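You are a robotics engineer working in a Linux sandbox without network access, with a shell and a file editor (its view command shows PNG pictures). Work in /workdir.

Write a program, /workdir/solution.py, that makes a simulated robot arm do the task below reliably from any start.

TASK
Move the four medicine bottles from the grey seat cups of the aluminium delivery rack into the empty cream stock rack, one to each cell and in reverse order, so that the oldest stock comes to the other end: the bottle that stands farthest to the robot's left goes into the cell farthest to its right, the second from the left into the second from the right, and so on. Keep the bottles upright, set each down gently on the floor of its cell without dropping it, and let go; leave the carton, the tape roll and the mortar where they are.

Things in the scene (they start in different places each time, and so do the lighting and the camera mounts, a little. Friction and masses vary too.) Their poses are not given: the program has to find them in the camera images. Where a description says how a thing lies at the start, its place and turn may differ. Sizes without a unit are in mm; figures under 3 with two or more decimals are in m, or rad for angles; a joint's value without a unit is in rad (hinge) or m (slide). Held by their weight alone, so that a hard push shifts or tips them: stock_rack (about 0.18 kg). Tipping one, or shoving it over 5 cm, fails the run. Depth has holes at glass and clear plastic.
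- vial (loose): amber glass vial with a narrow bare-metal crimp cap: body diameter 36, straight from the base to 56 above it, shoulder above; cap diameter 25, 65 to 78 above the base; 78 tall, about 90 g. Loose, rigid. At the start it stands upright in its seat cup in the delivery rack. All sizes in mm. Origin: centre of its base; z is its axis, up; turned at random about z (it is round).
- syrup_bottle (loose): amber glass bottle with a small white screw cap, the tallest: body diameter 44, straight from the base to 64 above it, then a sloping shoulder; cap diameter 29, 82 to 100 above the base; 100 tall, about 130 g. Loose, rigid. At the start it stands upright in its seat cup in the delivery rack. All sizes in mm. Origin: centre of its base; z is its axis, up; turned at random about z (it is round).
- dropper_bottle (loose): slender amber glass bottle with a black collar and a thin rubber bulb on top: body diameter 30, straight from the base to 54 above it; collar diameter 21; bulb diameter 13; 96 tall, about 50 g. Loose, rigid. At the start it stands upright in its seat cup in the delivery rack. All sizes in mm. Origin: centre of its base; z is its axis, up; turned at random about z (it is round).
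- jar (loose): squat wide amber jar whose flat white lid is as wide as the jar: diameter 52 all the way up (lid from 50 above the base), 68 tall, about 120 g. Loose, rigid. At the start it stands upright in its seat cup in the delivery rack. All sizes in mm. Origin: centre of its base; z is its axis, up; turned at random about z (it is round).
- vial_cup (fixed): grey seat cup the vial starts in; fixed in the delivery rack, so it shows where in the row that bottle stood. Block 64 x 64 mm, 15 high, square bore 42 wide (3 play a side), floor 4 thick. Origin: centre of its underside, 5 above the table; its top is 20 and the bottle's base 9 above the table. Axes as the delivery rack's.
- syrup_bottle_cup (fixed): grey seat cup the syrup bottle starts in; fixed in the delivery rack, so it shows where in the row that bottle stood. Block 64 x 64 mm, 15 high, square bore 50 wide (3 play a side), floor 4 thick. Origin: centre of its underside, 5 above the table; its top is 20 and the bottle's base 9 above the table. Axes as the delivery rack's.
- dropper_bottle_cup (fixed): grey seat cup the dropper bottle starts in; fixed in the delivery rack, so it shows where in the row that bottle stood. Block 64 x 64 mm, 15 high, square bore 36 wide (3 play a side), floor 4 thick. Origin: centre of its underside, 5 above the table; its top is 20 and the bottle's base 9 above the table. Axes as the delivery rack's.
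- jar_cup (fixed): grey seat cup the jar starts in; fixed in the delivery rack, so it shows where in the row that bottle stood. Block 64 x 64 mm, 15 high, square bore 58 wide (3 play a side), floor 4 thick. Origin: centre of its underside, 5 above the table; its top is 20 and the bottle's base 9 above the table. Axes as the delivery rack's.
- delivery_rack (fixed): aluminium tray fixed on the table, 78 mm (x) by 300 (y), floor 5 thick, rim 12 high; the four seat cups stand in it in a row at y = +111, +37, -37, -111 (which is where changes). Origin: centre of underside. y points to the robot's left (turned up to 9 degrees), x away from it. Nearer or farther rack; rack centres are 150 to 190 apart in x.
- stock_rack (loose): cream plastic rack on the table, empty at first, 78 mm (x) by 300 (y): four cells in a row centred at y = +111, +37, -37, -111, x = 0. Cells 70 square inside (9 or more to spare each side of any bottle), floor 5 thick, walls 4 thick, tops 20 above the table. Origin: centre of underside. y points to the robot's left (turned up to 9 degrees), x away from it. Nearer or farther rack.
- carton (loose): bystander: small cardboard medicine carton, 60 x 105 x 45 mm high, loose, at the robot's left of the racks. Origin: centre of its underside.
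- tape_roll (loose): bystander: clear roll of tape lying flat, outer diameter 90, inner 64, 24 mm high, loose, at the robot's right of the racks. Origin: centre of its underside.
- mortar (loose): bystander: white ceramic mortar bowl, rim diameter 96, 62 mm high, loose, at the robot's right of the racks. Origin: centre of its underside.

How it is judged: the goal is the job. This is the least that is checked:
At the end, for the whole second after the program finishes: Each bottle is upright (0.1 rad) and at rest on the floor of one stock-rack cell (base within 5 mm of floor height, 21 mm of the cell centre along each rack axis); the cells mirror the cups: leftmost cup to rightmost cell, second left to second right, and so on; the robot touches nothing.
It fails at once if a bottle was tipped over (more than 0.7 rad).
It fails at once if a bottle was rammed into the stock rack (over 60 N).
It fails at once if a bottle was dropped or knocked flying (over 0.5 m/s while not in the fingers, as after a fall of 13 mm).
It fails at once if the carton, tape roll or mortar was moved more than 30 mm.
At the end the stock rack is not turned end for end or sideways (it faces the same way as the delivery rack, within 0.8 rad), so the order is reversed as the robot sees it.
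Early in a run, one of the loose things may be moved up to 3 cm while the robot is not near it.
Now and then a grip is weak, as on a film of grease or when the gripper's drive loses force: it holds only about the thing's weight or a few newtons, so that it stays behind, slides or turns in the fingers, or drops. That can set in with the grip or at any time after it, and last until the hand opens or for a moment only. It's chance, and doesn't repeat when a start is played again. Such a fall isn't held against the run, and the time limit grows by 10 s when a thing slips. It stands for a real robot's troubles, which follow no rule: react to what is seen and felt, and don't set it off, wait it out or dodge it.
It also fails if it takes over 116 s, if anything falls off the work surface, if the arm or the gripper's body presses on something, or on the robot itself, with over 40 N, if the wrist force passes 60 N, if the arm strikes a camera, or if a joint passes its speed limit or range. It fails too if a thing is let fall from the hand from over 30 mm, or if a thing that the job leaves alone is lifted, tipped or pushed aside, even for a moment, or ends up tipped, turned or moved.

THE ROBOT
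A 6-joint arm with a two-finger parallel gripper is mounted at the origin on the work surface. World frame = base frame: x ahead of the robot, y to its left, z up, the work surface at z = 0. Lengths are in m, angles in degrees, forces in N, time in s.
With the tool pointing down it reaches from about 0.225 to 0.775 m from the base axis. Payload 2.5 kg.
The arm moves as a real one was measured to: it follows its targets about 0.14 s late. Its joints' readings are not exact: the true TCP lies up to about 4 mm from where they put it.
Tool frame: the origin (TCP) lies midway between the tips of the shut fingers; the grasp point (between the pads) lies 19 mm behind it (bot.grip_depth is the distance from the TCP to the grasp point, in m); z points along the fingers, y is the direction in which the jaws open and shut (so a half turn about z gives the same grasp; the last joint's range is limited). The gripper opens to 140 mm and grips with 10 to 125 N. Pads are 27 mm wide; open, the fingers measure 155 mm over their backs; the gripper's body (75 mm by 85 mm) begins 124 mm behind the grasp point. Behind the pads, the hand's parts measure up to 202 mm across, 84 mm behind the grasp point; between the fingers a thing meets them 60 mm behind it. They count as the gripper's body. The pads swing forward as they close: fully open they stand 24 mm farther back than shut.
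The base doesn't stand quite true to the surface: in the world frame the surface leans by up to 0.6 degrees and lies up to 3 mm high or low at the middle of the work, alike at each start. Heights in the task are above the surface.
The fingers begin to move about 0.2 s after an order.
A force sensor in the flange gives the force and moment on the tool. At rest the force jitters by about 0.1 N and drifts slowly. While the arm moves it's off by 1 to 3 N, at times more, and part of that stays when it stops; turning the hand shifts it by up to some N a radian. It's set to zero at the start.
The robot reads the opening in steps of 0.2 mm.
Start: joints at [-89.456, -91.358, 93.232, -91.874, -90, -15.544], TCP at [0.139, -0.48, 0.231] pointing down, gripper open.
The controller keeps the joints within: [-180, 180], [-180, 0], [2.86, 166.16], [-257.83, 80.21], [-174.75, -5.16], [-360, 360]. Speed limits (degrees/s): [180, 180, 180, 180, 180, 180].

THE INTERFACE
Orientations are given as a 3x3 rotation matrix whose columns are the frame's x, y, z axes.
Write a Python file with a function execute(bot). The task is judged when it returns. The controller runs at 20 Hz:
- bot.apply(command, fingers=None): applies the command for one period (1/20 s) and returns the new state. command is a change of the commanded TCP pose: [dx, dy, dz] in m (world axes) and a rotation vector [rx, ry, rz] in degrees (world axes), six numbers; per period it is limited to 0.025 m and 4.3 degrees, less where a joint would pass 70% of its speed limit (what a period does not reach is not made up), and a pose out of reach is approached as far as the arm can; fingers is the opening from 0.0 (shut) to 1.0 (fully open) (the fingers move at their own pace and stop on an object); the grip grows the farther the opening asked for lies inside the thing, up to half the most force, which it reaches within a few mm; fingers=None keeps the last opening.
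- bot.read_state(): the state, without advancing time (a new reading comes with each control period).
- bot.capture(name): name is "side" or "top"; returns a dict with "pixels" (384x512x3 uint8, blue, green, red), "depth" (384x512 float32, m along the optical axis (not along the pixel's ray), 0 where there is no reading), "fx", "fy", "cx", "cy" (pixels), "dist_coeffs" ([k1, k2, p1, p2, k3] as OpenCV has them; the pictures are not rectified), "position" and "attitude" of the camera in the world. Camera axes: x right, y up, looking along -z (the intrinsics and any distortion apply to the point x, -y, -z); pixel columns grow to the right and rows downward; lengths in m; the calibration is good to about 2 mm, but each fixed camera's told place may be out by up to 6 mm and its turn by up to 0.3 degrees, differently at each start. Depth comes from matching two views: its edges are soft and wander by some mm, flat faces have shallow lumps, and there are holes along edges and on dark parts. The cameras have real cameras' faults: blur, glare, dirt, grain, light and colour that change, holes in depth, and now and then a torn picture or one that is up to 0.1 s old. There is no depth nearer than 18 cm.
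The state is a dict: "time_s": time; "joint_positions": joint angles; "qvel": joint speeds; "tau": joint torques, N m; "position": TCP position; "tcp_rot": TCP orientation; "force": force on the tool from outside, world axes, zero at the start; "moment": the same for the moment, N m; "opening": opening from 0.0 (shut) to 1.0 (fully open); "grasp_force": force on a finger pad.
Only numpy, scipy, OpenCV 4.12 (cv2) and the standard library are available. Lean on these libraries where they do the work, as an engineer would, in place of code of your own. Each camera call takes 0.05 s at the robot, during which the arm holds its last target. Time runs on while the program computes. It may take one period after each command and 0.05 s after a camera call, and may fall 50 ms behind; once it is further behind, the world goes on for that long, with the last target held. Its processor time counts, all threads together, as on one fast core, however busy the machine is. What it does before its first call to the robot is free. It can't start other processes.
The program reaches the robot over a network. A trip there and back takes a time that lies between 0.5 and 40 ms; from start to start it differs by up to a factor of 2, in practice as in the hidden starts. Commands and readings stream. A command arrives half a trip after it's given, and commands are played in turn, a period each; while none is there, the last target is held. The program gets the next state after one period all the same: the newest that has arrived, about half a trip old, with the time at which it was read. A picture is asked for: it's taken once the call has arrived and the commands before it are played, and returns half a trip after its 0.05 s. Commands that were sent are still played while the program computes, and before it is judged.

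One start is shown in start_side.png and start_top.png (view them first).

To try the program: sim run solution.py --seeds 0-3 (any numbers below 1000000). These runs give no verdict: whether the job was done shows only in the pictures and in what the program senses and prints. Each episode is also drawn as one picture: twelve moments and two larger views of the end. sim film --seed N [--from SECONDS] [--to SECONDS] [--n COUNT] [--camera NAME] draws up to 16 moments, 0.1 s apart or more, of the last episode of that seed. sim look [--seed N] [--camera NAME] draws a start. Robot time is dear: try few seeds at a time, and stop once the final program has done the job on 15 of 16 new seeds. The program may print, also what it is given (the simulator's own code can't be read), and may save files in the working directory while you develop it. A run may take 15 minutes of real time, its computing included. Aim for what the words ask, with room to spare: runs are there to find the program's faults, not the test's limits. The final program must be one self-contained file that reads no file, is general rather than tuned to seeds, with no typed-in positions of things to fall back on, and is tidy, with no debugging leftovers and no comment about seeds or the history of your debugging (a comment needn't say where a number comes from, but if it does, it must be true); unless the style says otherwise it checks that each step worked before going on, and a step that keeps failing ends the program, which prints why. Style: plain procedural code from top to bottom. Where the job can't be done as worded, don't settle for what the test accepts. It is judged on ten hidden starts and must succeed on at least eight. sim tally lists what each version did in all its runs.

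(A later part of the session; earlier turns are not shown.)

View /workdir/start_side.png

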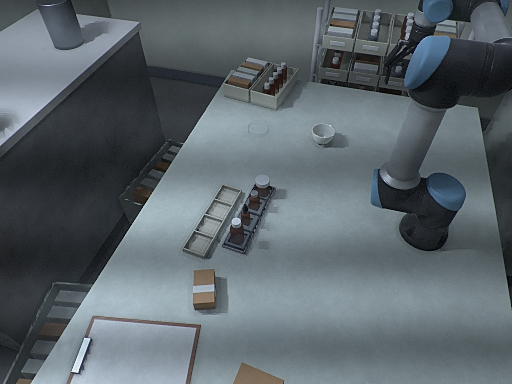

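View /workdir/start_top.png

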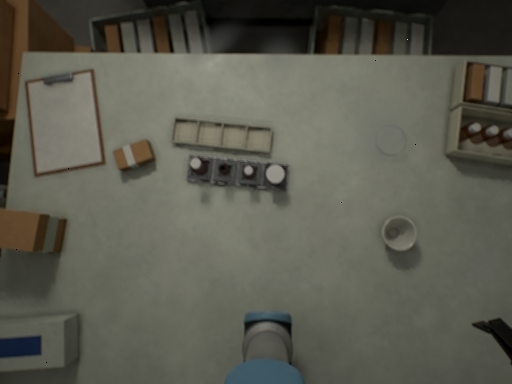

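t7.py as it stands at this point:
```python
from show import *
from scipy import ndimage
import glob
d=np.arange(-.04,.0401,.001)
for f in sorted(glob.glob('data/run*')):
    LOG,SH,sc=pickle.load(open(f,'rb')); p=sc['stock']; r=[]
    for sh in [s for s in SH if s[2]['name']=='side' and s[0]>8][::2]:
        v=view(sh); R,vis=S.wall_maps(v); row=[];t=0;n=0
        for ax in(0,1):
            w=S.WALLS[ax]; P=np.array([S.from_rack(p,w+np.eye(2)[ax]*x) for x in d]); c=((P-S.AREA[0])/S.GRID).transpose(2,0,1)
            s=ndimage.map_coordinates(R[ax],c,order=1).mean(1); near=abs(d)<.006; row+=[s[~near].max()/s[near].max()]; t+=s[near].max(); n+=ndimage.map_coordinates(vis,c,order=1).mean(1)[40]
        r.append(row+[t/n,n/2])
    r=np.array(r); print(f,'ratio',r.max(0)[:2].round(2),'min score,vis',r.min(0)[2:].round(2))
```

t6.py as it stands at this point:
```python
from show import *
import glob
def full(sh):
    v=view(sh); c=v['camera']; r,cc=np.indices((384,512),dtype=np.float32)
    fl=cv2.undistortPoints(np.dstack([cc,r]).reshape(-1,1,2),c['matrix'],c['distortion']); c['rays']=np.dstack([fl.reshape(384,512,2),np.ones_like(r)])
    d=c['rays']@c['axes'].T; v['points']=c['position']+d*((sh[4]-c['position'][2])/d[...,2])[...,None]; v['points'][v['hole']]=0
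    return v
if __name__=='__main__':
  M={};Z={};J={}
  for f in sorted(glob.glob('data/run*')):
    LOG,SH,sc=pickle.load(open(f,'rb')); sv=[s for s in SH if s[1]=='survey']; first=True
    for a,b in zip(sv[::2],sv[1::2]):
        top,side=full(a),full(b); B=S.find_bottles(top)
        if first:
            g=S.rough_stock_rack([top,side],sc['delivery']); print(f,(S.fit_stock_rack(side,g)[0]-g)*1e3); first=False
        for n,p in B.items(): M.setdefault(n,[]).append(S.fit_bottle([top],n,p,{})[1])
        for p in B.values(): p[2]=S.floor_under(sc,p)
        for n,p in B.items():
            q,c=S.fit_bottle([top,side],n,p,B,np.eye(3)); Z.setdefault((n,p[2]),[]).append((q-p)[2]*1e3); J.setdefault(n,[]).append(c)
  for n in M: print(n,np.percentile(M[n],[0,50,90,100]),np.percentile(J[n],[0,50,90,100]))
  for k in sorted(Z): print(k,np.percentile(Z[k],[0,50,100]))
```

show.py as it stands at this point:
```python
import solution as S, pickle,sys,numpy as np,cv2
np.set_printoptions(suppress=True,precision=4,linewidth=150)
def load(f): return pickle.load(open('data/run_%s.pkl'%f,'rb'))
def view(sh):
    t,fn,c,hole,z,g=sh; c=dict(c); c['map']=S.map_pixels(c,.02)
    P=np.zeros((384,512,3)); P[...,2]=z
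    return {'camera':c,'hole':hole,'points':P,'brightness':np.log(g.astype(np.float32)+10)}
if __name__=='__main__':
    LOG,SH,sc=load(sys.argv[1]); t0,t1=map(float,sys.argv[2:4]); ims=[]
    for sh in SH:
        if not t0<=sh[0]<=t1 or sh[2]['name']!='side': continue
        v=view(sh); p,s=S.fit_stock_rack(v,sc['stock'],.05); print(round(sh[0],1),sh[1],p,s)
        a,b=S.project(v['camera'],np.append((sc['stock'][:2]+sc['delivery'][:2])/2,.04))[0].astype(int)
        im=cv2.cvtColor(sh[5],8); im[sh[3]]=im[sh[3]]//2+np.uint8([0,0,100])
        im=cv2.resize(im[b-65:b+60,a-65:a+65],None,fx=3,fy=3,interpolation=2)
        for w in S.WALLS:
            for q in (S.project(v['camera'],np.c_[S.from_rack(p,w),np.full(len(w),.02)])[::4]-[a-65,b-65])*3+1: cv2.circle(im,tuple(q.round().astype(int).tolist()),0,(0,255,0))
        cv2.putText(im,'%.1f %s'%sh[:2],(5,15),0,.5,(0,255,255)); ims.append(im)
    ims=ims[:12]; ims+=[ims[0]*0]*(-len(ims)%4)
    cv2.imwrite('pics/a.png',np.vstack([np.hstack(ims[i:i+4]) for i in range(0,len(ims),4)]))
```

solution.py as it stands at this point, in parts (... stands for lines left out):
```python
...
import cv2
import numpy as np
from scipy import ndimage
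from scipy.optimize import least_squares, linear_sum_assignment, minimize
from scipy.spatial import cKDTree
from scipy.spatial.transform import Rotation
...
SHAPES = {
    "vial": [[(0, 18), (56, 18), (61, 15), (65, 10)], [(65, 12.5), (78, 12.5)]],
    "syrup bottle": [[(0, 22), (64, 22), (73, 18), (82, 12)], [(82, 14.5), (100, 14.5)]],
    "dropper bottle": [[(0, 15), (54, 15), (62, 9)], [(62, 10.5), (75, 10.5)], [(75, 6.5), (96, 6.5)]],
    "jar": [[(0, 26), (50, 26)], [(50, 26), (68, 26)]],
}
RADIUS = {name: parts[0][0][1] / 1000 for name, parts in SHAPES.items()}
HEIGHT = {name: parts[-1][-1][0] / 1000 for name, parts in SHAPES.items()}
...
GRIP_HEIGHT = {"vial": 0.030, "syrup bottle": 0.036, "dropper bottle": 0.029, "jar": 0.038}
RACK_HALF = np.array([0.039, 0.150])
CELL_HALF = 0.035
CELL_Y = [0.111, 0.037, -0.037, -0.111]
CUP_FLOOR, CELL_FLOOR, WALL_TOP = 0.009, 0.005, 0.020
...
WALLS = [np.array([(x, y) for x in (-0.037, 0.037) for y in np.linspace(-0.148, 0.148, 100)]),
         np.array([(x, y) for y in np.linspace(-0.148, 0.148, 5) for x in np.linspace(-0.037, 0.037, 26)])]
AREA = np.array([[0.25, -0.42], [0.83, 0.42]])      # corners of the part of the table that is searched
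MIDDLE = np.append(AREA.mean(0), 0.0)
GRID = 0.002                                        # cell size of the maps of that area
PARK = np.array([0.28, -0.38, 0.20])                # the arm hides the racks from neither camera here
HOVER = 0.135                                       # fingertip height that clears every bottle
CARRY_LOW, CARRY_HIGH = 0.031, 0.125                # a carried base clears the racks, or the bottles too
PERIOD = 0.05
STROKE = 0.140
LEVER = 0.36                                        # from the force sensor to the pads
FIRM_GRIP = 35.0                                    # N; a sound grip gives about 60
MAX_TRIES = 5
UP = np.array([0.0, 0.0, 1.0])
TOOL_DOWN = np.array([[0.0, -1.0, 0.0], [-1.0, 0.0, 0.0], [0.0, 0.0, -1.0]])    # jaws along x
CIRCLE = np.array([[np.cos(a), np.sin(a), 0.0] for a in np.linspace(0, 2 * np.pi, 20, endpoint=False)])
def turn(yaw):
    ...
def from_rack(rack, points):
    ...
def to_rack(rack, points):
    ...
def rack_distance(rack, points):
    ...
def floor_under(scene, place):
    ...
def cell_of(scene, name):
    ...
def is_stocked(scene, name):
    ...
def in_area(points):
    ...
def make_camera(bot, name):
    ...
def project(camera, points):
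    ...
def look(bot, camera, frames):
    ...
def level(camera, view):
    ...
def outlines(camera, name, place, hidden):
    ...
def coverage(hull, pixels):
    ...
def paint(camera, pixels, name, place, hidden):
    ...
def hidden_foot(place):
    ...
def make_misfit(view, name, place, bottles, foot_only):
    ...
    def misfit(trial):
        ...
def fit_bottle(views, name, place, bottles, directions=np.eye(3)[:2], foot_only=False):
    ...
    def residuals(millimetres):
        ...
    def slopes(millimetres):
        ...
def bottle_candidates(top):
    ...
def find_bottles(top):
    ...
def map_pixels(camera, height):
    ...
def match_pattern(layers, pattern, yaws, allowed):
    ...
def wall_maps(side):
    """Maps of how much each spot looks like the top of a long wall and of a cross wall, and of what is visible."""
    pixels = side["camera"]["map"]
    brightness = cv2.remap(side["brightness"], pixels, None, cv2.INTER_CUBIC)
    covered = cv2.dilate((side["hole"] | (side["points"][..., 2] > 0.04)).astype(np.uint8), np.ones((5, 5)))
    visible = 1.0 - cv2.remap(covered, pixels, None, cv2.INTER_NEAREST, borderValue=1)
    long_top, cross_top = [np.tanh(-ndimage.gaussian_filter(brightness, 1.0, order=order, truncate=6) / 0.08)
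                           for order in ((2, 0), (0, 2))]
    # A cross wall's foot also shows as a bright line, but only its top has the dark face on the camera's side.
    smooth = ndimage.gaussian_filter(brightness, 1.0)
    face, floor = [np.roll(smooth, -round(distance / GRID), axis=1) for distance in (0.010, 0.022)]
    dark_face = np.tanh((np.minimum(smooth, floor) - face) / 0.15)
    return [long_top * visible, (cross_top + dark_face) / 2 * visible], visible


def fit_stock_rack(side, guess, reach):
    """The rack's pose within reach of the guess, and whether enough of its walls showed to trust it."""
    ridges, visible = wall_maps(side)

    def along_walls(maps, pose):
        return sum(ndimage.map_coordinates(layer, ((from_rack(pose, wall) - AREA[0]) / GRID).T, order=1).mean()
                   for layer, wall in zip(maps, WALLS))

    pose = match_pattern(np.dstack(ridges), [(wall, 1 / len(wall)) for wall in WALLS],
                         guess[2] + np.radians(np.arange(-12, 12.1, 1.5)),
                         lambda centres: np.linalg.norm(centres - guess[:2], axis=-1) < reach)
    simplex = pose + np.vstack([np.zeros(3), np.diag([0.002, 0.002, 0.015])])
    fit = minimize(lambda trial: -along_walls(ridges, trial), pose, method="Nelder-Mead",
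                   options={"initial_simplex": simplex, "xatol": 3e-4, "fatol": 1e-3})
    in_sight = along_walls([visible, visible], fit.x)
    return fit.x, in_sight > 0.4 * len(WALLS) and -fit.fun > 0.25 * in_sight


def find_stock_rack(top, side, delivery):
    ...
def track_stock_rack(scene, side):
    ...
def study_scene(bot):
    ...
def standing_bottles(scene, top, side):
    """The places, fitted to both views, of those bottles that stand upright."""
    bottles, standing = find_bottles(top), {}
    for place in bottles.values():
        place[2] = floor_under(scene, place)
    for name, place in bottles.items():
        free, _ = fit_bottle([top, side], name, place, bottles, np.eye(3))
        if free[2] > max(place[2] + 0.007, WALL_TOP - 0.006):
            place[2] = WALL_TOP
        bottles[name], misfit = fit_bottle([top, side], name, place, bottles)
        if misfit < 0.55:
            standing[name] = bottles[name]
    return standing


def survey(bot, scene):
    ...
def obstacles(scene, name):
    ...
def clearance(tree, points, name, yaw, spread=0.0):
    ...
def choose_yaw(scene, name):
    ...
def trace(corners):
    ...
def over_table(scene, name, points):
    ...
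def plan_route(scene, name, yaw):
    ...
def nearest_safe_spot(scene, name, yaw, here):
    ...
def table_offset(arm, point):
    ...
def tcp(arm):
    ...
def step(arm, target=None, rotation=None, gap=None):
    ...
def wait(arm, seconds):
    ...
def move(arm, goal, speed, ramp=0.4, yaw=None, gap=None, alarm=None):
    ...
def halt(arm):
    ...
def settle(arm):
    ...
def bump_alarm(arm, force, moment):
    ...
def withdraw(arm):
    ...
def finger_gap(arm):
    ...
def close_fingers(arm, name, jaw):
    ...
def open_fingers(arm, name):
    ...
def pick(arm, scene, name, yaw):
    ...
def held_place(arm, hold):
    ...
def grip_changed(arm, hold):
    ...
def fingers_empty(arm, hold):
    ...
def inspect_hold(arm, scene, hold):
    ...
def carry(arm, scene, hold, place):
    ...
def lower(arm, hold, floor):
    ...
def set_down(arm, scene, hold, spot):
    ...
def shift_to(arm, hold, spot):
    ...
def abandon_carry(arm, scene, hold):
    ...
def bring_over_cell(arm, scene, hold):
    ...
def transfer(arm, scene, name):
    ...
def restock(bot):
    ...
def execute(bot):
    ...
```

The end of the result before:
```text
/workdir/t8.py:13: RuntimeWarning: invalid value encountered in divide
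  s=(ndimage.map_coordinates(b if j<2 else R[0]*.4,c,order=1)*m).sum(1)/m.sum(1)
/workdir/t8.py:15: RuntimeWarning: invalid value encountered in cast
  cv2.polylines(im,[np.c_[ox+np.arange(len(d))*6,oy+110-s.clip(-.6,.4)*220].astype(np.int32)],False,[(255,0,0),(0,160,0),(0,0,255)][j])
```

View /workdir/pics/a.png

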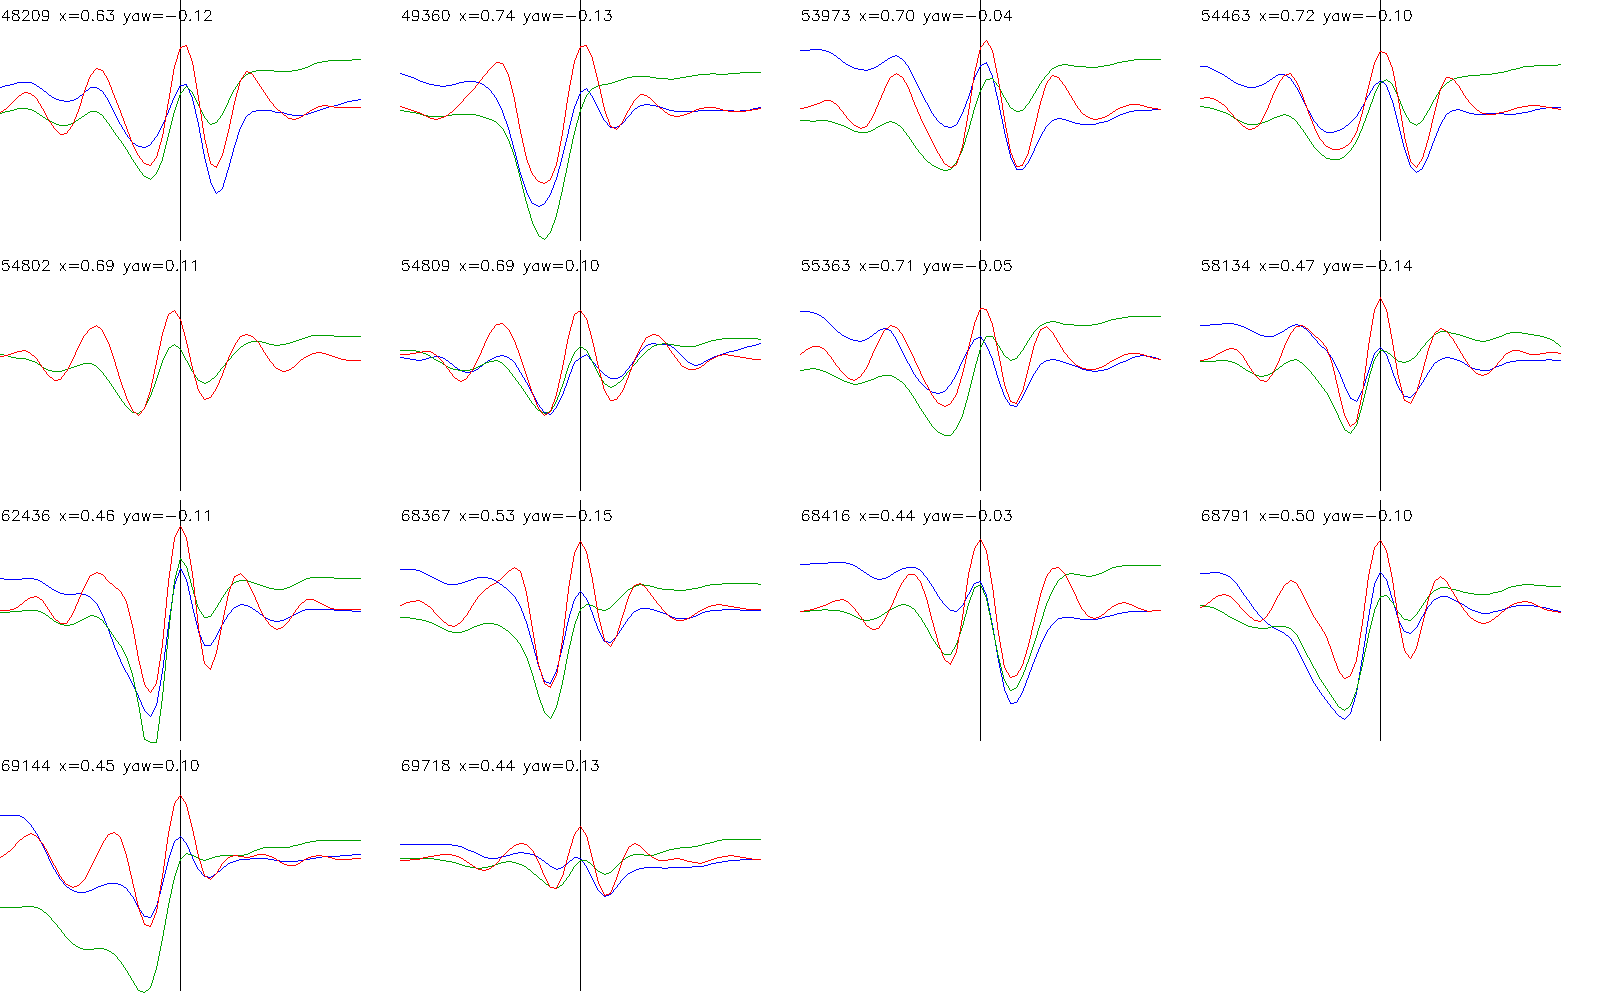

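```bash
cd /workdir; python3 - <<'E'
exec(open('ed.py').read())
between("    # A cross wall's foot","\n\ndef fit_stock_rack",'''    # A wall's foot also shows as a bright line. But only a long wall's top is darker on both sides,
    # and only a cross wall's top has the wall's dark face before it and then the floor.
    smooth = ndimage.gaussian_filter(brightness, 0.7)
    near, far = [np.roll(smooth, round(distance / GRID), axis=0) for distance in (0.006, -0.006)]
    face, floor = [np.roll(smooth, -round(distance / GRID), axis=1) for distance in (0.010, 0.022)]
    dark_sides = np.tanh((smooth - np.maximum(near, far)) / 0.08)
    dark_face = np.tanh((np.minimum(smooth, floor) - face) / 0.15)
    return [(long_top + dark_sides) / 2 * visible, (cross_top + dark_face) / 2 * visible], visible
''')
rep('''        if misfit < 0.55:
''','''        points = np.vstack([view["points"].reshape(-1, 3) for view in (top, side)])
        tall = points[points[:, 2] > place[2] + 0.7 * HEIGHT[name]]
        if misfit < 0.45 and (np.linalg.norm(tall[:, :2] - bottles[name][:2], axis=1) < 0.015).any():
''')
rep('''        points = np.vstack([view["points"].reshape(-1, 3) for view in (top, side)])
''','')
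rep('''    bottles, standing = find_bottles(top), {}
''','''    bottles, standing = find_bottles(top), {}
    points = np.vstack([view["points"].reshape(-1, 3) for view in (top, side)])
''')
save()
E
python3 t7.py; python3 - <<'E'
from t6 import *
fb=S.fit_bottle; L=[]
def f2(v,n,p,b,*a,**k):
    r=fb(v,n,p,b,*a,**k)
    if len(v)==2 and not a: L.append((n[:3],round(r[1],2)))
    return r
S.fit_bottle=f2
for f in sorted(glob.glob('data/run*')):
    LOG,SH,sc=pickle.load(open(f,'rb')); sv=[s for s in SH if s[1]=='survey']; o=[];mx=0
    for a,b in zip(sv[::2],sv[1::2]):
        top,side=full(a),full(b); L.clear(); r=S.standing_bottles(sc,top,side); o.append(len(r))
        if len(r)<4: print('  ',round(a[0]),L,list(r))
        else: mx=max(mx,max(x[1] for x in L))
    print(f,o,mx)
E
```

```text
data/run_48209.pkl ratio [0.92 0.08] min score,vis [0.43 0.48]
data/run_49360.pkl ratio [0.43 0.34] min score,vis [0.42 0.42]
data/run_53973.pkl ratio [1.24 0.07] min score,vis [0.41 0.23]
data/run_54463.pkl ratio [1.38 0.39] min score,vis [0.39 0.42]
data/run_54802.pkl ratio [1.1  0.07] min score,vis [0.48 0.37]
data/run_54809.pkl ratio [0.72 0.06] min score,vis [0.57 0.31]
data/run_55363.pkl ratio [0.95 0.3 ] min score,vis [0.52 0.3 ]
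data/run_58134.pkl ratio [0.91 0.07] min score,vis [0.49 0.55]
data/run_62436.pkl ratio [0.68 0.13] min score,vis [0.65 0.58]
data/run_68367.pkl ratio [0.67 0.23] min score,vis [0.51 0.68]
data/run_68416.pkl ratio [0.7  0.13] min score,vis [0.56 0.3 ]
data/run_68791.pkl ratio [0.51 0.25] min score,vis [0.44 0.5 ]
data/run_69144.pkl ratio [0.46 0.16] min score,vis [0.43 0.47]
data/run_69718.pkl ratio [1.67 0.11] min score,vis [0.21 0.67]
data/run_48209.pkl [4, 4, 4, 4, 4, 4, 4, 4, 4] 0.2
data/run_49360.pkl [4, 4, 4, 4, 4] 0.22
data/run_53973.pkl [4, 4, 4, 4, 4, 4] 0.2
data/run_54463.pkl [4, 4, 4, 4, 4] 0.18
data/run_54802.pkl [4] 0.19
data/run_54809.pkl [4, 4, 4, 4, 4, 4, 4] 0.19
data/run_55363.pkl [4, 4, 4, 4, 4] 0.26
data/run_58134.pkl [4, 4, 4, 4, 4, 4] 0.21
data/run_62436.pkl [4, 4, 4, 4, 4, 4, 4, 4, 4] 0.2
   35 [('jar', np.float64(0.14)), ('dro', np.float64(0.15)), ('syr', np.float64(0.47)), ('via', np.float64(0.66))] ['jar', 'dropper bottle']
   35 [('jar', np.float64(0.15)), ('dro', np.float64(0.14)), ('syr', np.float64(0.46)), ('via', np.float64(0.55))] ['jar', 'dropper bottle']
   40 [('jar', np.float64(0.15)), ('dro', np.float64(0.16)), ('syr', np.float64(0.6))] ['jar', 'dropper bottle']
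   40 [('jar', np.float64(0.14)), ('dro', np.float64(0.16)), ('syr', np.float64(0.59))] ['jar', 'dropper bottle']
   40 [('jar', np.float64(0.17)), ('dro', np.float64(0.17)), ('syr', np.float64(0.59))] ['jar', 'dropper bottle']
   40 [('jar', np.float64(0.16)), ('dro', np.float64(0.15)), ('syr', np.float64(0.6))] ['jar', 'dropper bottle']
   40 [('jar', np.float64(0.13)), ('dro', np.float64(0.16)), ('syr', np.float64(0.6))] ['jar', 'dropper bottle']
data/run_68367.pkl [4, 4, 2, 2, 2, 2, 2, 2, 2] 0.17
data/run_68416.pkl [4, 4, 4, 4, 4, 4] 0.25
data/run_68791.pkl [4, 4, 4, 4, 4] 0.29
data/run_69144.pkl [4, 4, 4, 4, 4] 0.18
data/run_69718.pkl [4, 4, 4, 4, 4, 4, 4] 0.24
```

```bash
cd /workdir; cat > t9.py <<'E'
from show import *
from scipy import ndimage
import glob
d=np.arange(-.04,.0401,.001); near=abs(d)<.005; res={}
for f in sorted(glob.glob('data/run*')):
    LOG,SH,sc=pickle.load(open(f,'rb')); p=sc['stock']
    C=[((np.array([S.from_rack(p,w+[x,0]) for x in d])-S.AREA[0])/S.GRID).transpose(2,0,1) for w in S.WALLS]
    for sh in [s for s in SH if s[2]['name']=='side' and s[0]>8]:
        v=view(sh); R,vis=S.wall_maps(v); m=lambda L,i: ndimage.map_coordinates(L*1.,C[i],order=1).mean(1)
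        n=(m(vis,0)+m(vis,1))[40]
        if n<.8: continue
        b=cv2.remap(v['brightness'],v['camera']['map'],None,cv2.INTER_CUBIC); r=-ndimage.gaussian_filter(b,1.,order=(2,0),truncate=6); sm=ndimage.gaussian_filter(b,1.)
        ro=lambda k:np.roll(sm,k,0); T=np.tanh
        V={'r08':T(r/.08),'r15':T(r/.15),'r3':T(r/.3)*2,'one':(T(r/.08)+T((sm-ro(3))/.15))/2,'one2':(2*T(r/.1)+T((sm-ro(3))/.2))/3,'face':(T(r/.08)+T((np.minimum(sm,ro(7))-ro(3))/.15))/2,'face2':(2*T(r/.12)+T((np.minimum(sm,ro(7))-ro(3))/.15))/2.5}
        cr=m(R[1],1)
        for k,L in V.items():
            l=m(L*vis,0); s=l+cr; res.setdefault(k,{}).setdefault(f,[]).append((l[~near].max()/l[near].max(),s[~near].max()/s[near].max(),s[near].max()/n))
for k,r in res.items():
    print(k.ljust(6),np.array([np.max(x,0)[0] for x in r.values()]).round(2),'total',max(np.max(x,0)[1] for x in r.values()).round(2),'min score',min(np.min(x,0)[2] for x in r.values()).round(2))
E
python3 t9.py
```

```text
r08    [0.85 0.75 0.93 0.97 0.83 0.67 0.93 0.64 0.6  0.67 0.64 0.94 0.56 0.62] total 0.91 min score 0.39
r15    [0.68 0.67 0.72 0.8  0.66 0.53 0.73 0.54 0.43 0.55 0.52 0.67 0.44 0.55] total 0.84 min score 0.3
r3     [0.6  0.62 0.6  0.71 0.59 0.46 0.62 0.49 0.33 0.5  0.43 0.54 0.39 0.52] total 0.8 min score 0.31
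one    [1.16 0.33 0.92 1.06 0.77 0.93 0.87 0.75 0.62 0.53 1.45 0.62 0.19 2.05] total 1.15 min score 0.29
one2   [0.98 0.29 0.75 0.85 0.62 0.75 0.78 0.62 0.53 0.46 1.02 0.52 0.27 1.13] total 0.98 min score 0.3
face   [0.79 0.19 0.73 0.68 0.47 0.84 0.58 0.5  0.2  0.24 1.45 0.14 0.21 0.91] total 1.12 min score 0.23
face2  [0.7  0.22 0.68 0.68 0.48 0.7  0.55 0.49 0.24 0.23 1.   0.21 0.25 0.73] total 0.97 min score 0.27
```

```bash
cd /workdir; python3 - <<'E'
exec(open('ed.py').read())
between("    long_top, cross_top =","\n\ndef fit_stock_rack",'''    long_top = np.tanh(-ndimage.gaussian_filter(brightness, 1.0, order=(2, 0), truncate=6) / 0.2)
    cross_top = np.tanh(-ndimage.gaussian_filter(brightness, 1.0, order=(0, 2), truncate=6) / 0.08)
    # A cross wall's foot also shows as a bright line, but only its top has the dark face on the camera's side.
    smooth = ndimage.gaussian_filter(brightness, 1.0)
    face, floor = [np.roll(smooth, -round(distance / GRID), axis=1) for distance in (0.010, 0.022)]
    dark_face = np.tanh((np.minimum(smooth, floor) - face) / 0.15)
    return [long_top * visible, (cross_top + dark_face) / 2 * visible], visible
''')
rep("-fit.fun > 0.25 * in_sight","-fit.fun > 0.15 * in_sight")
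save()
E
python3 t7.py; sed -n '255,700p' solution.py
```

```text
data/run_48209.pkl ratio [0.63 0.04] min score,vis [0.41 0.48]
data/run_49360.pkl ratio [0.64 0.32] min score,vis [0.43 0.42]
data/run_53973.pkl ratio [0.66 0.05] min score,vis [0.38 0.23]
data/run_54463.pkl ratio [0.75 0.31] min score,vis [0.4  0.42]
data/run_54802.pkl ratio [0.62 0.02] min score,vis [0.46 0.37]
data/run_54809.pkl ratio [0.49 0.03] min score,vis [0.46 0.31]
data/run_55363.pkl ratio [0.67 0.22] min score,vis [0.49 0.3 ]
data/run_58134.pkl ratio [0.46 0.04] min score,vis [0.45 0.55]
data/run_62436.pkl ratio [0.38 0.07] min score,vis [0.65 0.58]
data/run_68367.pkl ratio [0.52 0.19] min score,vis [0.5  0.68]
data/run_68416.pkl ratio [0.47 0.08] min score,vis [0.54 0.3 ]
data/run_68791.pkl ratio [0.39 0.2 ] min score,vis [0.45 0.5 ]
data/run_69144.pkl ratio [0.41 0.11] min score,vis [0.47 0.47]
data/run_69718.pkl ratio [0.49 0.11] min score,vis [0.26 0.67]

def match_pattern(layers, pattern, yaws, allowed):
    """Slide and turn a pattern of (points, weights) over the map's layers; return the best allowed pose."""
    half = np.array([55, 90])
    centres = AREA[0] + GRID * np.dstack(np.indices(layers.shape[:2]))
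    wanted = allowed(centres)
    rows, cols = ndimage.find_objects(wanted.astype(int))[0]
    padded = np.pad(np.atleast_3d(layers), [(half[0],) * 2, (half[1],) * 2, (0, 0)]).astype(np.float32)
    window = padded[rows.start:rows.stop + 2 * half[0], cols.start:cols.stop + 2 * half[1]]
    best_score, best_pose = -np.inf, None
    for yaw in yaws:
        template = np.zeros((*(2 * half + 1), len(pattern)), np.float32)
        for layer, (points, weights) in enumerate(pattern):
            cells = np.round(from_rack(np.array([0, 0, yaw]), points) / GRID).astype(int) + half
            np.add.at(template[..., layer], tuple(cells.T), weights)
        scores = cv2.matchTemplate(window, template, cv2.TM_CCORR)[wanted[rows, cols]]
        if scores.max() > best_score:
            best_score, best_pose = scores.max(), np.append(centres[wanted][scores.argmax()], yaw)
    return best_pose


def wall_maps(side):
    """Maps of how much each spot looks like the top of a long wall and of a cross wall, and of what is visible."""
    pixels = side["camera"]["map"]
    brightness = cv2.remap(side["brightness"], pixels, None, cv2.INTER_CUBIC)
    covered = cv2.dilate((side["hole"] | (side["points"][..., 2] > 0.04)).astype(np.uint8), np.ones((5, 5)))
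    visible = 1.0 - cv2.remap(covered, pixels, None, cv2.INTER_NEAREST, borderValue=1)
    long_top = np.tanh(-ndimage.gaussian_filter(brightness, 1.0, order=(2, 0), truncate=6) / 0.2)
    cross_top = np.tanh(-ndimage.gaussian_filter(brightness, 1.0, order=(0, 2), truncate=6) / 0.08)
    # A cross wall's foot also shows as a bright line, but only its top has the dark face on the camera's side.
    smooth = ndimage.gaussian_filter(brightness, 1.0)
    face, floor = [np.roll(smooth, -round(distance / GRID), axis=1) for distance in (0.010, 0.022)]
    dark_face = np.tanh((np.minimum(smooth, floor) - face) / 0.15)
    return [long_top * visible, (cross_top + dark_face) / 2 * visible], visible


def fit_stock_rack(side, guess, reach):
    """The rack's pose within reach of the guess, and whether enough of its walls showed to trust it."""
    ridges, visible = wall_maps(side)

    def along_walls(maps, pose):
        return sum(ndimage.map_coordinates(layer, ((from_rack(pose, wall) - AREA[0]) / GRID).T, order=1).mean()
                   for layer, wall in zip(maps, WALLS))

    pose = match_pattern(np.dstack(ridges), [(wall, 1 / len(wall)) for wall in WALLS],
                         guess[2] + np.radians(np.arange(-12, 12.1, 1.5)),
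                         lambda centres: np.linalg.norm(centres - guess[:2], axis=-1) < reach)
    simplex = pose + np.vstack([np.zeros(3), np.diag([0.002, 0.002, 0.015])])
    fit = minimize(lambda trial: -along_walls(ridges, trial), pose, method="Nelder-Mead",
                   options={"initial_simplex": simplex, "xatol": 3e-4, "fatol": 1e-3})
    in_sight = along_walls([visible, visible], fit.x)
    return fit.x, in_sight > 0.4 * len(WALLS) and -fit.fun > 0.15 * in_sight


def find_stock_rack(top, side, delivery):
    """Look for a low slab of the rack's size, clear of the delivery rack, then for its walls."""
    heights = np.mean([cv2.remap(view["points"][..., 2].astype(np.float32), view["camera"]["map"], None,
                                 cv2.INTER_LINEAR) for view in (top, side)], axis=0)
    heights = np.where(heights > 0.025, 0, heights.clip(-0.005, 0.010))
    points = np.mgrid[-0.054:0.055:0.004, -0.166:0.167:0.004].reshape(2, -1).T
    inside = (abs(points) < RACK_HALF).all(1)
    slab = match_pattern(heights, [(points, inside - inside.mean())], np.radians(np.arange(-15, 16, 5)),
                         lambda centres: abs(to_rack(delivery, centres)[..., 0]) > 2 * RACK_HALF[0])
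    return fit_stock_rack(side, slab, 0.09)[0]


def track_stock_rack(scene, side):
    """Bring the stock rack's pose up to date; say whether it was seen clearly."""
    pose, clear = fit_stock_rack(side, scene["stock"], 0.05)
    if clear:
        scene["stock"] = pose
    return clear


# ---------------------------------------------------------------- surveying

def study_scene(bot):
    """Level the cameras, make them agree, and read the bottles' order; return the scene and table plane."""
    cameras = [make_camera(bot, name) for name in ("top", "side")]
    plane = np.mean([level(camera, look(bot, camera, 2)) for camera in cameras], axis=0)
    for _ in range(MAX_TRIES):
        top, side = [look(bot, camera, 5) for camera in cameras]
        from_top = find_bottles(top)
        if len(from_top) == len(SHAPES):
            break
    else:
        raise RuntimeError(f"of the four bottles only these were found: {sorted(from_top)}")

    from_side = dict(from_top)
    for name in list(SHAPES) * 3:
        from_side[name], _ = fit_bottle([side], name, from_side[name], from_side)
    gap = np.median([from_side[name] - from_top[name] for name in SHAPES], axis=0)
    for view, shift in ((top, gap / 2), (side, -gap / 2)):
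        view["points"] += shift
        view["camera"]["position"] += shift
        view["camera"]["map"] = map_pixels(view["camera"], WALL_TOP)

    order = sorted(SHAPES, key=lambda name: -from_top[name][1])
    row = np.array([(from_top[name] + from_side[name])[:2] / 2 for name in order])
    along, centre = np.polyfit(CELL_Y, row, 1)
    delivery = np.append(centre, np.arctan2(-along[0], along[1]))
    return {"top": cameras[0], "side": cameras[1], "delivery": delivery,
            "stock": find_stock_rack(top, side, delivery),
            "cell_y": dict(zip(order, reversed(CELL_Y))), "aim": np.zeros(3)}, plane


def standing_bottles(scene, top, side):
    """The places, fitted to both views, of those bottles that stand upright."""
    bottles, standing = find_bottles(top), {}
    points = np.vstack([view["points"].reshape(-1, 3) for view in (top, side)])
    for place in bottles.values():
        place[2] = floor_under(scene, place)
    for name, place in bottles.items():
        free, _ = fit_bottle([top, side], name, place, bottles, np.eye(3))
        if free[2] > max(place[2] + 0.007, WALL_TOP - 0.006):
            place[2] = WALL_TOP
        bottles[name], misfit = fit_bottle([top, side], name, place, bottles)
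        tall = points[points[:, 2] > place[2] + 0.7 * HEIGHT[name]]
        if misfit < 0.45 and (np.linalg.norm(tall[:, :2] - bottles[name][:2], axis=1) < 0.015).any():
            standing[name] = bottles[name]
    return standing


def survey(bot, scene):
    """With the arm parked, find the stock rack, every bottle and whatever else stands tall."""
    for _ in range(MAX_TRIES):
        top, side = look(bot, scene["top"], 5), look(bot, scene["side"], 5)
        if not track_stock_rack(scene, side):
            trouble = "the stock rack cannot be made out"
            scene["stock"] = find_stock_rack(top, side, scene["delivery"])
            continue
        bottles = standing_bottles(scene, top, side)
        if len(bottles) == len(SHAPES):
            break
        trouble = f"not found standing upright: {', '.join(sorted(set(SHAPES) - set(bottles)))}"
    else:
        raise RuntimeError(trouble)
    scene["bottles"] = bottles
    tall = top["points"][in_area(top["points"]) & (abs(top["points"][..., 2] - 0.065) < 0.03)]
    apart = cKDTree([place[:2] for place in bottles.values()]).query(tall[:, :2])[0] > 0.05
    scene["clutter"] = tall[apart, :2]


# ---------------------------------------------------------------- planning

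def obstacles(scene, name):
    """Points on everything a low hand could hit while it handles this bottle."""
    rims = [(place + CIRCLE * RADIUS[other])[:, :2] for other, place in scene["bottles"].items() if other != name]
    return cKDTree(np.vstack(rims + [scene["clutter"]]))


def clearance(tree, points, name, yaw, spread=0.0):
    """The least gap between the obstacles and a bottle with the fingers about it, at any of the points."""
    finger = turn(yaw)[:2, 0] * (RADIUS[name] + spread + 0.003)
    return min(tree.query(points)[0].min() - RADIUS[name],
               tree.query(np.vstack([points + finger, points - finger]))[0].min() - 0.016)


def choose_yaw(scene, name):
    """Jaws across the row, unless a turn gives the open fingers room they need."""
    tree = obstacles(scene, name)
    ends = np.array([scene["bottles"][name], cell_of(scene, name)])[:, :2]
    yaws = scene["delivery"][2] + np.radians([0, 15, -15, 30, -30, 45, -45])
    return max(yaws, key=lambda yaw: min(clearance(tree, ends, name, yaw, 0.017), 0.008))


def trace(corners):
    """Points about 5 mm apart along a line through the corners."""
    return np.vstack([np.linspace(a, b, int(np.linalg.norm(b - a) / 0.005) + 2) for a, b in zip(corners, corners[1:])])


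def over_table(scene, name, points):
    gaps = np.minimum(rack_distance(scene["delivery"], points), rack_distance(scene["stock"], points))
    return gaps > RADIUS[name] + 0.006


def plan_route(scene, name, yaw):
    """Corners from the bottle to its cell and the height to carry at: low and over bare table if it can be."""
    tree = obstacles(scene, name)
    start, goal = scene["bottles"][name][:2], cell_of(scene, name)[:2]
    across = turn((scene["delivery"][2] + scene["stock"][2]) / 2)[:2, 0]
    across = across * (across @ (goal - start))
    best_cost, best = np.inf, ([start, goal], CARRY_HIGH)
    for out in range(9):
        for back in range(9 - out):
            corners = [start, start + across * out / 8, goal - across * back / 8, goal]
            corners = [corner for corner, wanted in zip(corners, (True, out, back, True)) if wanted]
            points = trace(corners)
            gap = clearance(tree, points, name, yaw)
            cost = len(points) + 2 * (~over_table(scene, name, points)).sum() - 3000 * min(gap, 0.022)
            if gap > 0.008 and cost < best_cost:
                best_cost, best = cost, (corners, CARRY_LOW)
    return best


def nearest_safe_spot(scene, name, yaw, here):
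    """The nearest place to stand a held bottle: where it came from, a free cell or the bare table."""
    tree = obstacles(scene, name)
    around = here + np.mgrid[-0.15:0.151:0.01, -0.15:0.151:0.01].reshape(2, -1).T
    spots = np.vstack([from_rack(scene["stock"], [(0, y) for y in CELL_Y]), around[over_table(scene, name, around)]])
    start = scene["bottles"][name][:2]
    distances = np.linalg.norm(spots - here, axis=1)
    for spot in spots[np.argsort(distances)[:(distances < np.linalg.norm(start - here)).sum()]]:
        if min(clearance(tree, trace([here, spot]), name, yaw), clearance(tree, spot[None], name, yaw, 0.017)) > 0.004:
            return spot
    return start


# ---------------------------------------------------------------- moving the arm

def table_offset(arm, point):
    return UP * (arm["plane"] @ np.append((point - MIDDLE)[:2], 1))


def tcp(arm):
    position = arm["state"]["position"]
    return position - table_offset(arm, position)


def step(arm, target=None, rotation=None, gap=None):
    """One control period towards a target pose, with the fingers asked to stand `gap` apart."""
    target = arm["target"] if target is None else target
    rotation = arm["rotation"] if rotation is None else rotation
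    shift = target + table_offset(arm, target) - arm["target"] - table_offset(arm, arm["target"])
    spin = Rotation.from_matrix(rotation @ arm["rotation"].T).as_rotvec(degrees=True)
    arm["state"] = arm["bot"].apply(np.r_[shift, spin], None if gap is None else gap / STROKE)
    arm["target"], arm["rotation"] = target, rotation


def wait(arm, seconds):
    for _ in range(round(seconds / PERIOD)):
        step(arm)


def move(arm, goal, speed, ramp=0.4, yaw=None, gap=None, alarm=None):
    """Move in a straight line; stop and return False as soon as `alarm()` is true."""
    start, rotation = arm["target"], arm["rotation"]
    spin = np.zeros(3) if yaw is None else Rotation.from_matrix(turn(yaw) @ TOOL_DOWN @ rotation.T).as_rotvec()
    cruise = max(np.linalg.norm(goal - start) / speed, np.linalg.norm(spin) / 0.9, 0.2)
    pace = np.convolve(np.ones(int(np.ceil(cruise / PERIOD))), np.hanning(round(ramp / PERIOD) + 2)[1:-1])
    for share in np.cumsum(pace) / pace.sum():
        step(arm, start + (goal - start) * share, Rotation.from_rotvec(spin * share).as_matrix() @ rotation, gap)
        if alarm and alarm():
            halt(arm)
            return False
    return True


def halt(arm):
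    """Take back the part of the commanded motion that the lagging arm has not made yet."""
    lead = tcp(arm) - arm["target"]
    step(arm, arm["target"] + lead * min(1, 0.02 / (np.linalg.norm(lead) + 1e-9)))
    wait(arm, 0.2)


def settle(arm):
    """Wait for the free arm to reach its target, and make up any motion the controller left out."""
    for _ in range(3):
        wait(arm, 0.25)
        goal, error = arm["target"], arm["target"] - tcp(arm)
        if np.linalg.norm(error) < 0.002:
            return
        if abs(arm["state"]["qvel"]).max() < 1.0:
            arm["target"] = tcp(arm)
            move(arm, goal, 0.1)
    raise RuntimeError(f"the arm does not reach {np.round(goal, 3)}")


def bump_alarm(arm, force, moment):
    """An alarm for a change in the wrist's force or moment from what they are now."""
    rest = arm["state"]
    return lambda: (np.linalg.norm(arm["state"]["force"] - rest["force"]) > force
                    or np.linalg.norm(arm["state"]["moment"] - rest["moment"]) > moment)


def withdraw(arm):
    """Rise clear of the bottles, then park."""
    move(arm, np.append(arm["target"][:2], max(arm["target"][2], HOVER)), 0.2, ramp=0.25)
    move(arm, PARK, 0.45)
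    wait(arm, 0.1)


# ---------------------------------------------------------------- handling a bottle

def finger_gap(arm):
    return arm["state"]["opening"] * STROKE


def close_fingers(arm, name, jaw):
    """Close slowly, giving way along the jaws so that the bottle is not forced against its cup."""
    rest = arm["state"]["moment"]
    gaps = np.arange(finger_gap(arm), 2 * RADIUS[name] - 0.008, -0.002)
    calm = 0
    for tick in range(len(gaps) + 24):
        push = np.cross(UP, arm["state"]["moment"] - rest) @ jaw / LEVER
        give = np.clip(0.0003 * push, -0.0007, 0.0007) if abs(push) > 0.4 else 0.0
        step(arm, arm["target"] + jaw * give, gap=gaps[tick] if tick < len(gaps) else 2 * RADIUS[name] - 0.008)
        calm = calm + 1 if abs(push) < 1.0 and arm["state"]["grasp_force"] > FIRM_GRIP else 0
        if calm >= 4:
            return


def open_fingers(arm, name):
    for gap in np.linspace(finger_gap(arm) + 0.001, 2 * RADIUS[name] + 0.026, 9):
        step(arm, gap=gap)
    wait(arm, 0.25)
    if finger_gap(arm) < 2 * RADIUS[name] + 0.01:
        wait(arm, 1.0)
    if finger_gap(arm) < 2 * RADIUS[name] + 0.01:
        raise RuntimeError(f"the fingers do not let go of the {name}")


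def pick(arm, scene, name, yaw):
    """Grip a bottle and return what is known of the hold, or None with the fingers open."""
    place, jaw = scene["bottles"][name], turn(yaw)[:, 0]
    grip = place + scene["aim"] + UP * GRIP_HEIGHT[name]
    move(arm, np.append(grip[:2], HOVER), 0.45, yaw=yaw, gap=2 * RADIUS[name] + 0.036)
    settle(arm)
    seen, _ = fit_bottle([look(arm["bot"], scene["side"], 3)], name, place, scene["bottles"], foot_only=True)
    if np.linalg.norm(seen - place) > 0.008:
        print(f"{name}: no longer where it was seen")
        return None
    if not move(arm, grip, 0.12, ramp=0.3, alarm=bump_alarm(arm, 8.0, 0.6)):
        print(f"{name}: the fingers met something on the way down")
        return None
    wait(arm, 0.15)
    close_fingers(arm, name, jaw)
    force, width = arm["state"]["grasp_force"], finger_gap(arm)
    if force < FIRM_GRIP or abs(width - 2 * RADIUS[name] + 0.002) > 0.004:
        print(f"{name}: poor grip ({force:.0f} N, {width * 1000:.0f} mm)")
        open_fingers(arm, name)
        return None
    # The offset leads from the TCP to the bottle's base as the cameras place it.
    offset = place - grip
    offset[2] = place[2] - tcp(arm)[2]
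    return {"name": name, "yaw": yaw, "jaw": jaw, "offset": offset, "width": width, "slipped": False}


def held_place(arm, hold):
    return tcp(arm) + hold["offset"]


def grip_changed(arm, hold):
    return arm["state"]["grasp_force"] < FIRM_GRIP or abs(finger_gap(arm) - hold["width"]) > 0.0015


def fingers_empty(arm, hold):
    return arm["state"]["grasp_force"] < 1.0 and finger_gap(arm) < hold["width"] - 0.003


def inspect_hold(arm, scene, hold):
    """See where the bottle sits between the jaws and whether it has slid, and where the stock rack now is."""
    side = look(arm["bot"], scene["side"], 3)
    step(arm)
    expected = held_place(arm, hold)
    directions = np.array([hold["jaw"], UP])
    seen, _ = fit_bottle([side], hold["name"], expected, scene["bottles"], directions, foot_only=True)
    shift = seen - expected
    hold["offset"][:2] += shift[:2]
    if not -0.005 < shift[2] < 0.011:       # it can only slide down; it seems higher if it has turned
        hold["offset"][2] = min(hold["offset"][2] + shift[2], -0.012)
        hold["slipped"] = True
    hold["slipped"] |= grip_changed(arm, hold)
    track_stock_rack(scene, side)


def carry(arm, scene, hold, place):
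    """Move the bottle to a place and check it there; stop and return False at a bump or a slip."""
    bump = bump_alarm(arm, 8.0, 0.35)
    arrived = move(arm, place - hold["offset"], 0.12, ramp=0.5, alarm=lambda: bump() or grip_changed(arm, hold))
    if arrived:
        wait(arm, 0.2)
    inspect_hold(arm, scene, hold)
    return arrived and not hold["slipped"]


def lower(arm, hold, floor):
    """Lower the bottle, slowly at the height of the wall tops and of the floor; say if it touched."""
    rest = arm["state"]["force"][2]
    while not fingers_empty(arm, hold):
        height = arm["target"][2] + hold["offset"][2]
        if height < floor - 0.006 or arm["target"][2] < WALL_TOP + 0.002:
            break
        speed = np.clip(4 * (height - floor - 0.002), 0.004, 0.08)
        if height > WALL_TOP - 0.004:
            speed = min(speed, max(4 * (height - WALL_TOP - 0.003), 0.010))
        step(arm, arm["target"] - UP * speed * PERIOD)
        if arm["state"]["force"][2] - rest > 3.0:
            step(arm, np.append(arm["target"][:2], tcp(arm)[2] + 0.0001))
            wait(arm, 0.1)
            return True
    return False


def set_down(arm, scene, hold, spot):
    """Lower the bottle from above a spot and let go once it stands there; say if all went as expected."""
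    name, floor = hold["name"], floor_under(scene, spot)
    nudges = [0.0, 0.004, -0.004, 0.008, -0.008]        # along the pads, where the side camera sees least
    while True:
        touched = lower(arm, hold, floor)
        seated = touched and held_place(arm, hold)[2] < floor + 0.005
        if seated or fingers_empty(arm, hold):
            break
        spot_in_rack = to_rack(scene["stock"], spot)
        inspect_hold(arm, scene, hold)
        height = held_place(arm, hold)[2] - floor
        if height < 0.008 or (over_table(scene, name, spot) and (touched or height < 0.014)):
            break
        if not nudges:
            raise RuntimeError(f"the {name} cannot be set down")
        print(f"{name}: caught {height * 1000:.0f} mm above the floor, trying again")
        if floor == CELL_FLOOR:
            spot = from_rack(scene["stock"], spot_in_rack)
        shift_to(arm, hold, spot[:2] + np.cross(UP, hold["jaw"])[:2] * nudges.pop(0))
    open_fingers(arm, name)
    return seated


def shift_to(arm, hold, spot):
    """Raise the bottle clear of the walls and take it the short way to above a spot."""
    rise = max(WALL_TOP + 0.006 - held_place(arm, hold)[2], 0.0)
    if rise:
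        move(arm, arm["target"] + UP * rise, 0.05, ramp=0.15)
    bump = bump_alarm(arm, 15.0, 1.5)
    move(arm, np.append(spot - hold["offset"][:2], arm["target"][2]), 0.08, ramp=0.3,
         alarm=lambda: bump() or fingers_empty(arm, hold))
    wait(arm, 0.2)


def abandon_carry(arm, scene, hold):
    """Stand a slipping bottle on the nearest safe spot, so that it can be gripped anew."""
    name, here = hold["name"], held_place(arm, hold)
    print(f"{name}: slipped or bumped, setting it down")
    if here[2] > floor_under(scene, here) + 0.006 and not fingers_empty(arm, hold):
        spot = nearest_safe_spot(scene, name, hold["yaw"], here[:2])
        if np.linalg.norm(spot - here[:2]) > 0.005:
            shift_to(arm, hold, spot)
    set_down(arm, scene, hold, held_place(arm, hold))


def bring_over_cell(arm, scene, hold):
    """Lift the bottle and take it to above its cell, checking it at each stop; False if that goes wrong."""
    name = hold["name"]
    floor = scene["bottles"][name][2]
    move(arm, arm["target"] + UP * max(CARRY_LOW - floor, 0.015), 0.05, ramp=0.3)
    wait(arm, 0.25)
```

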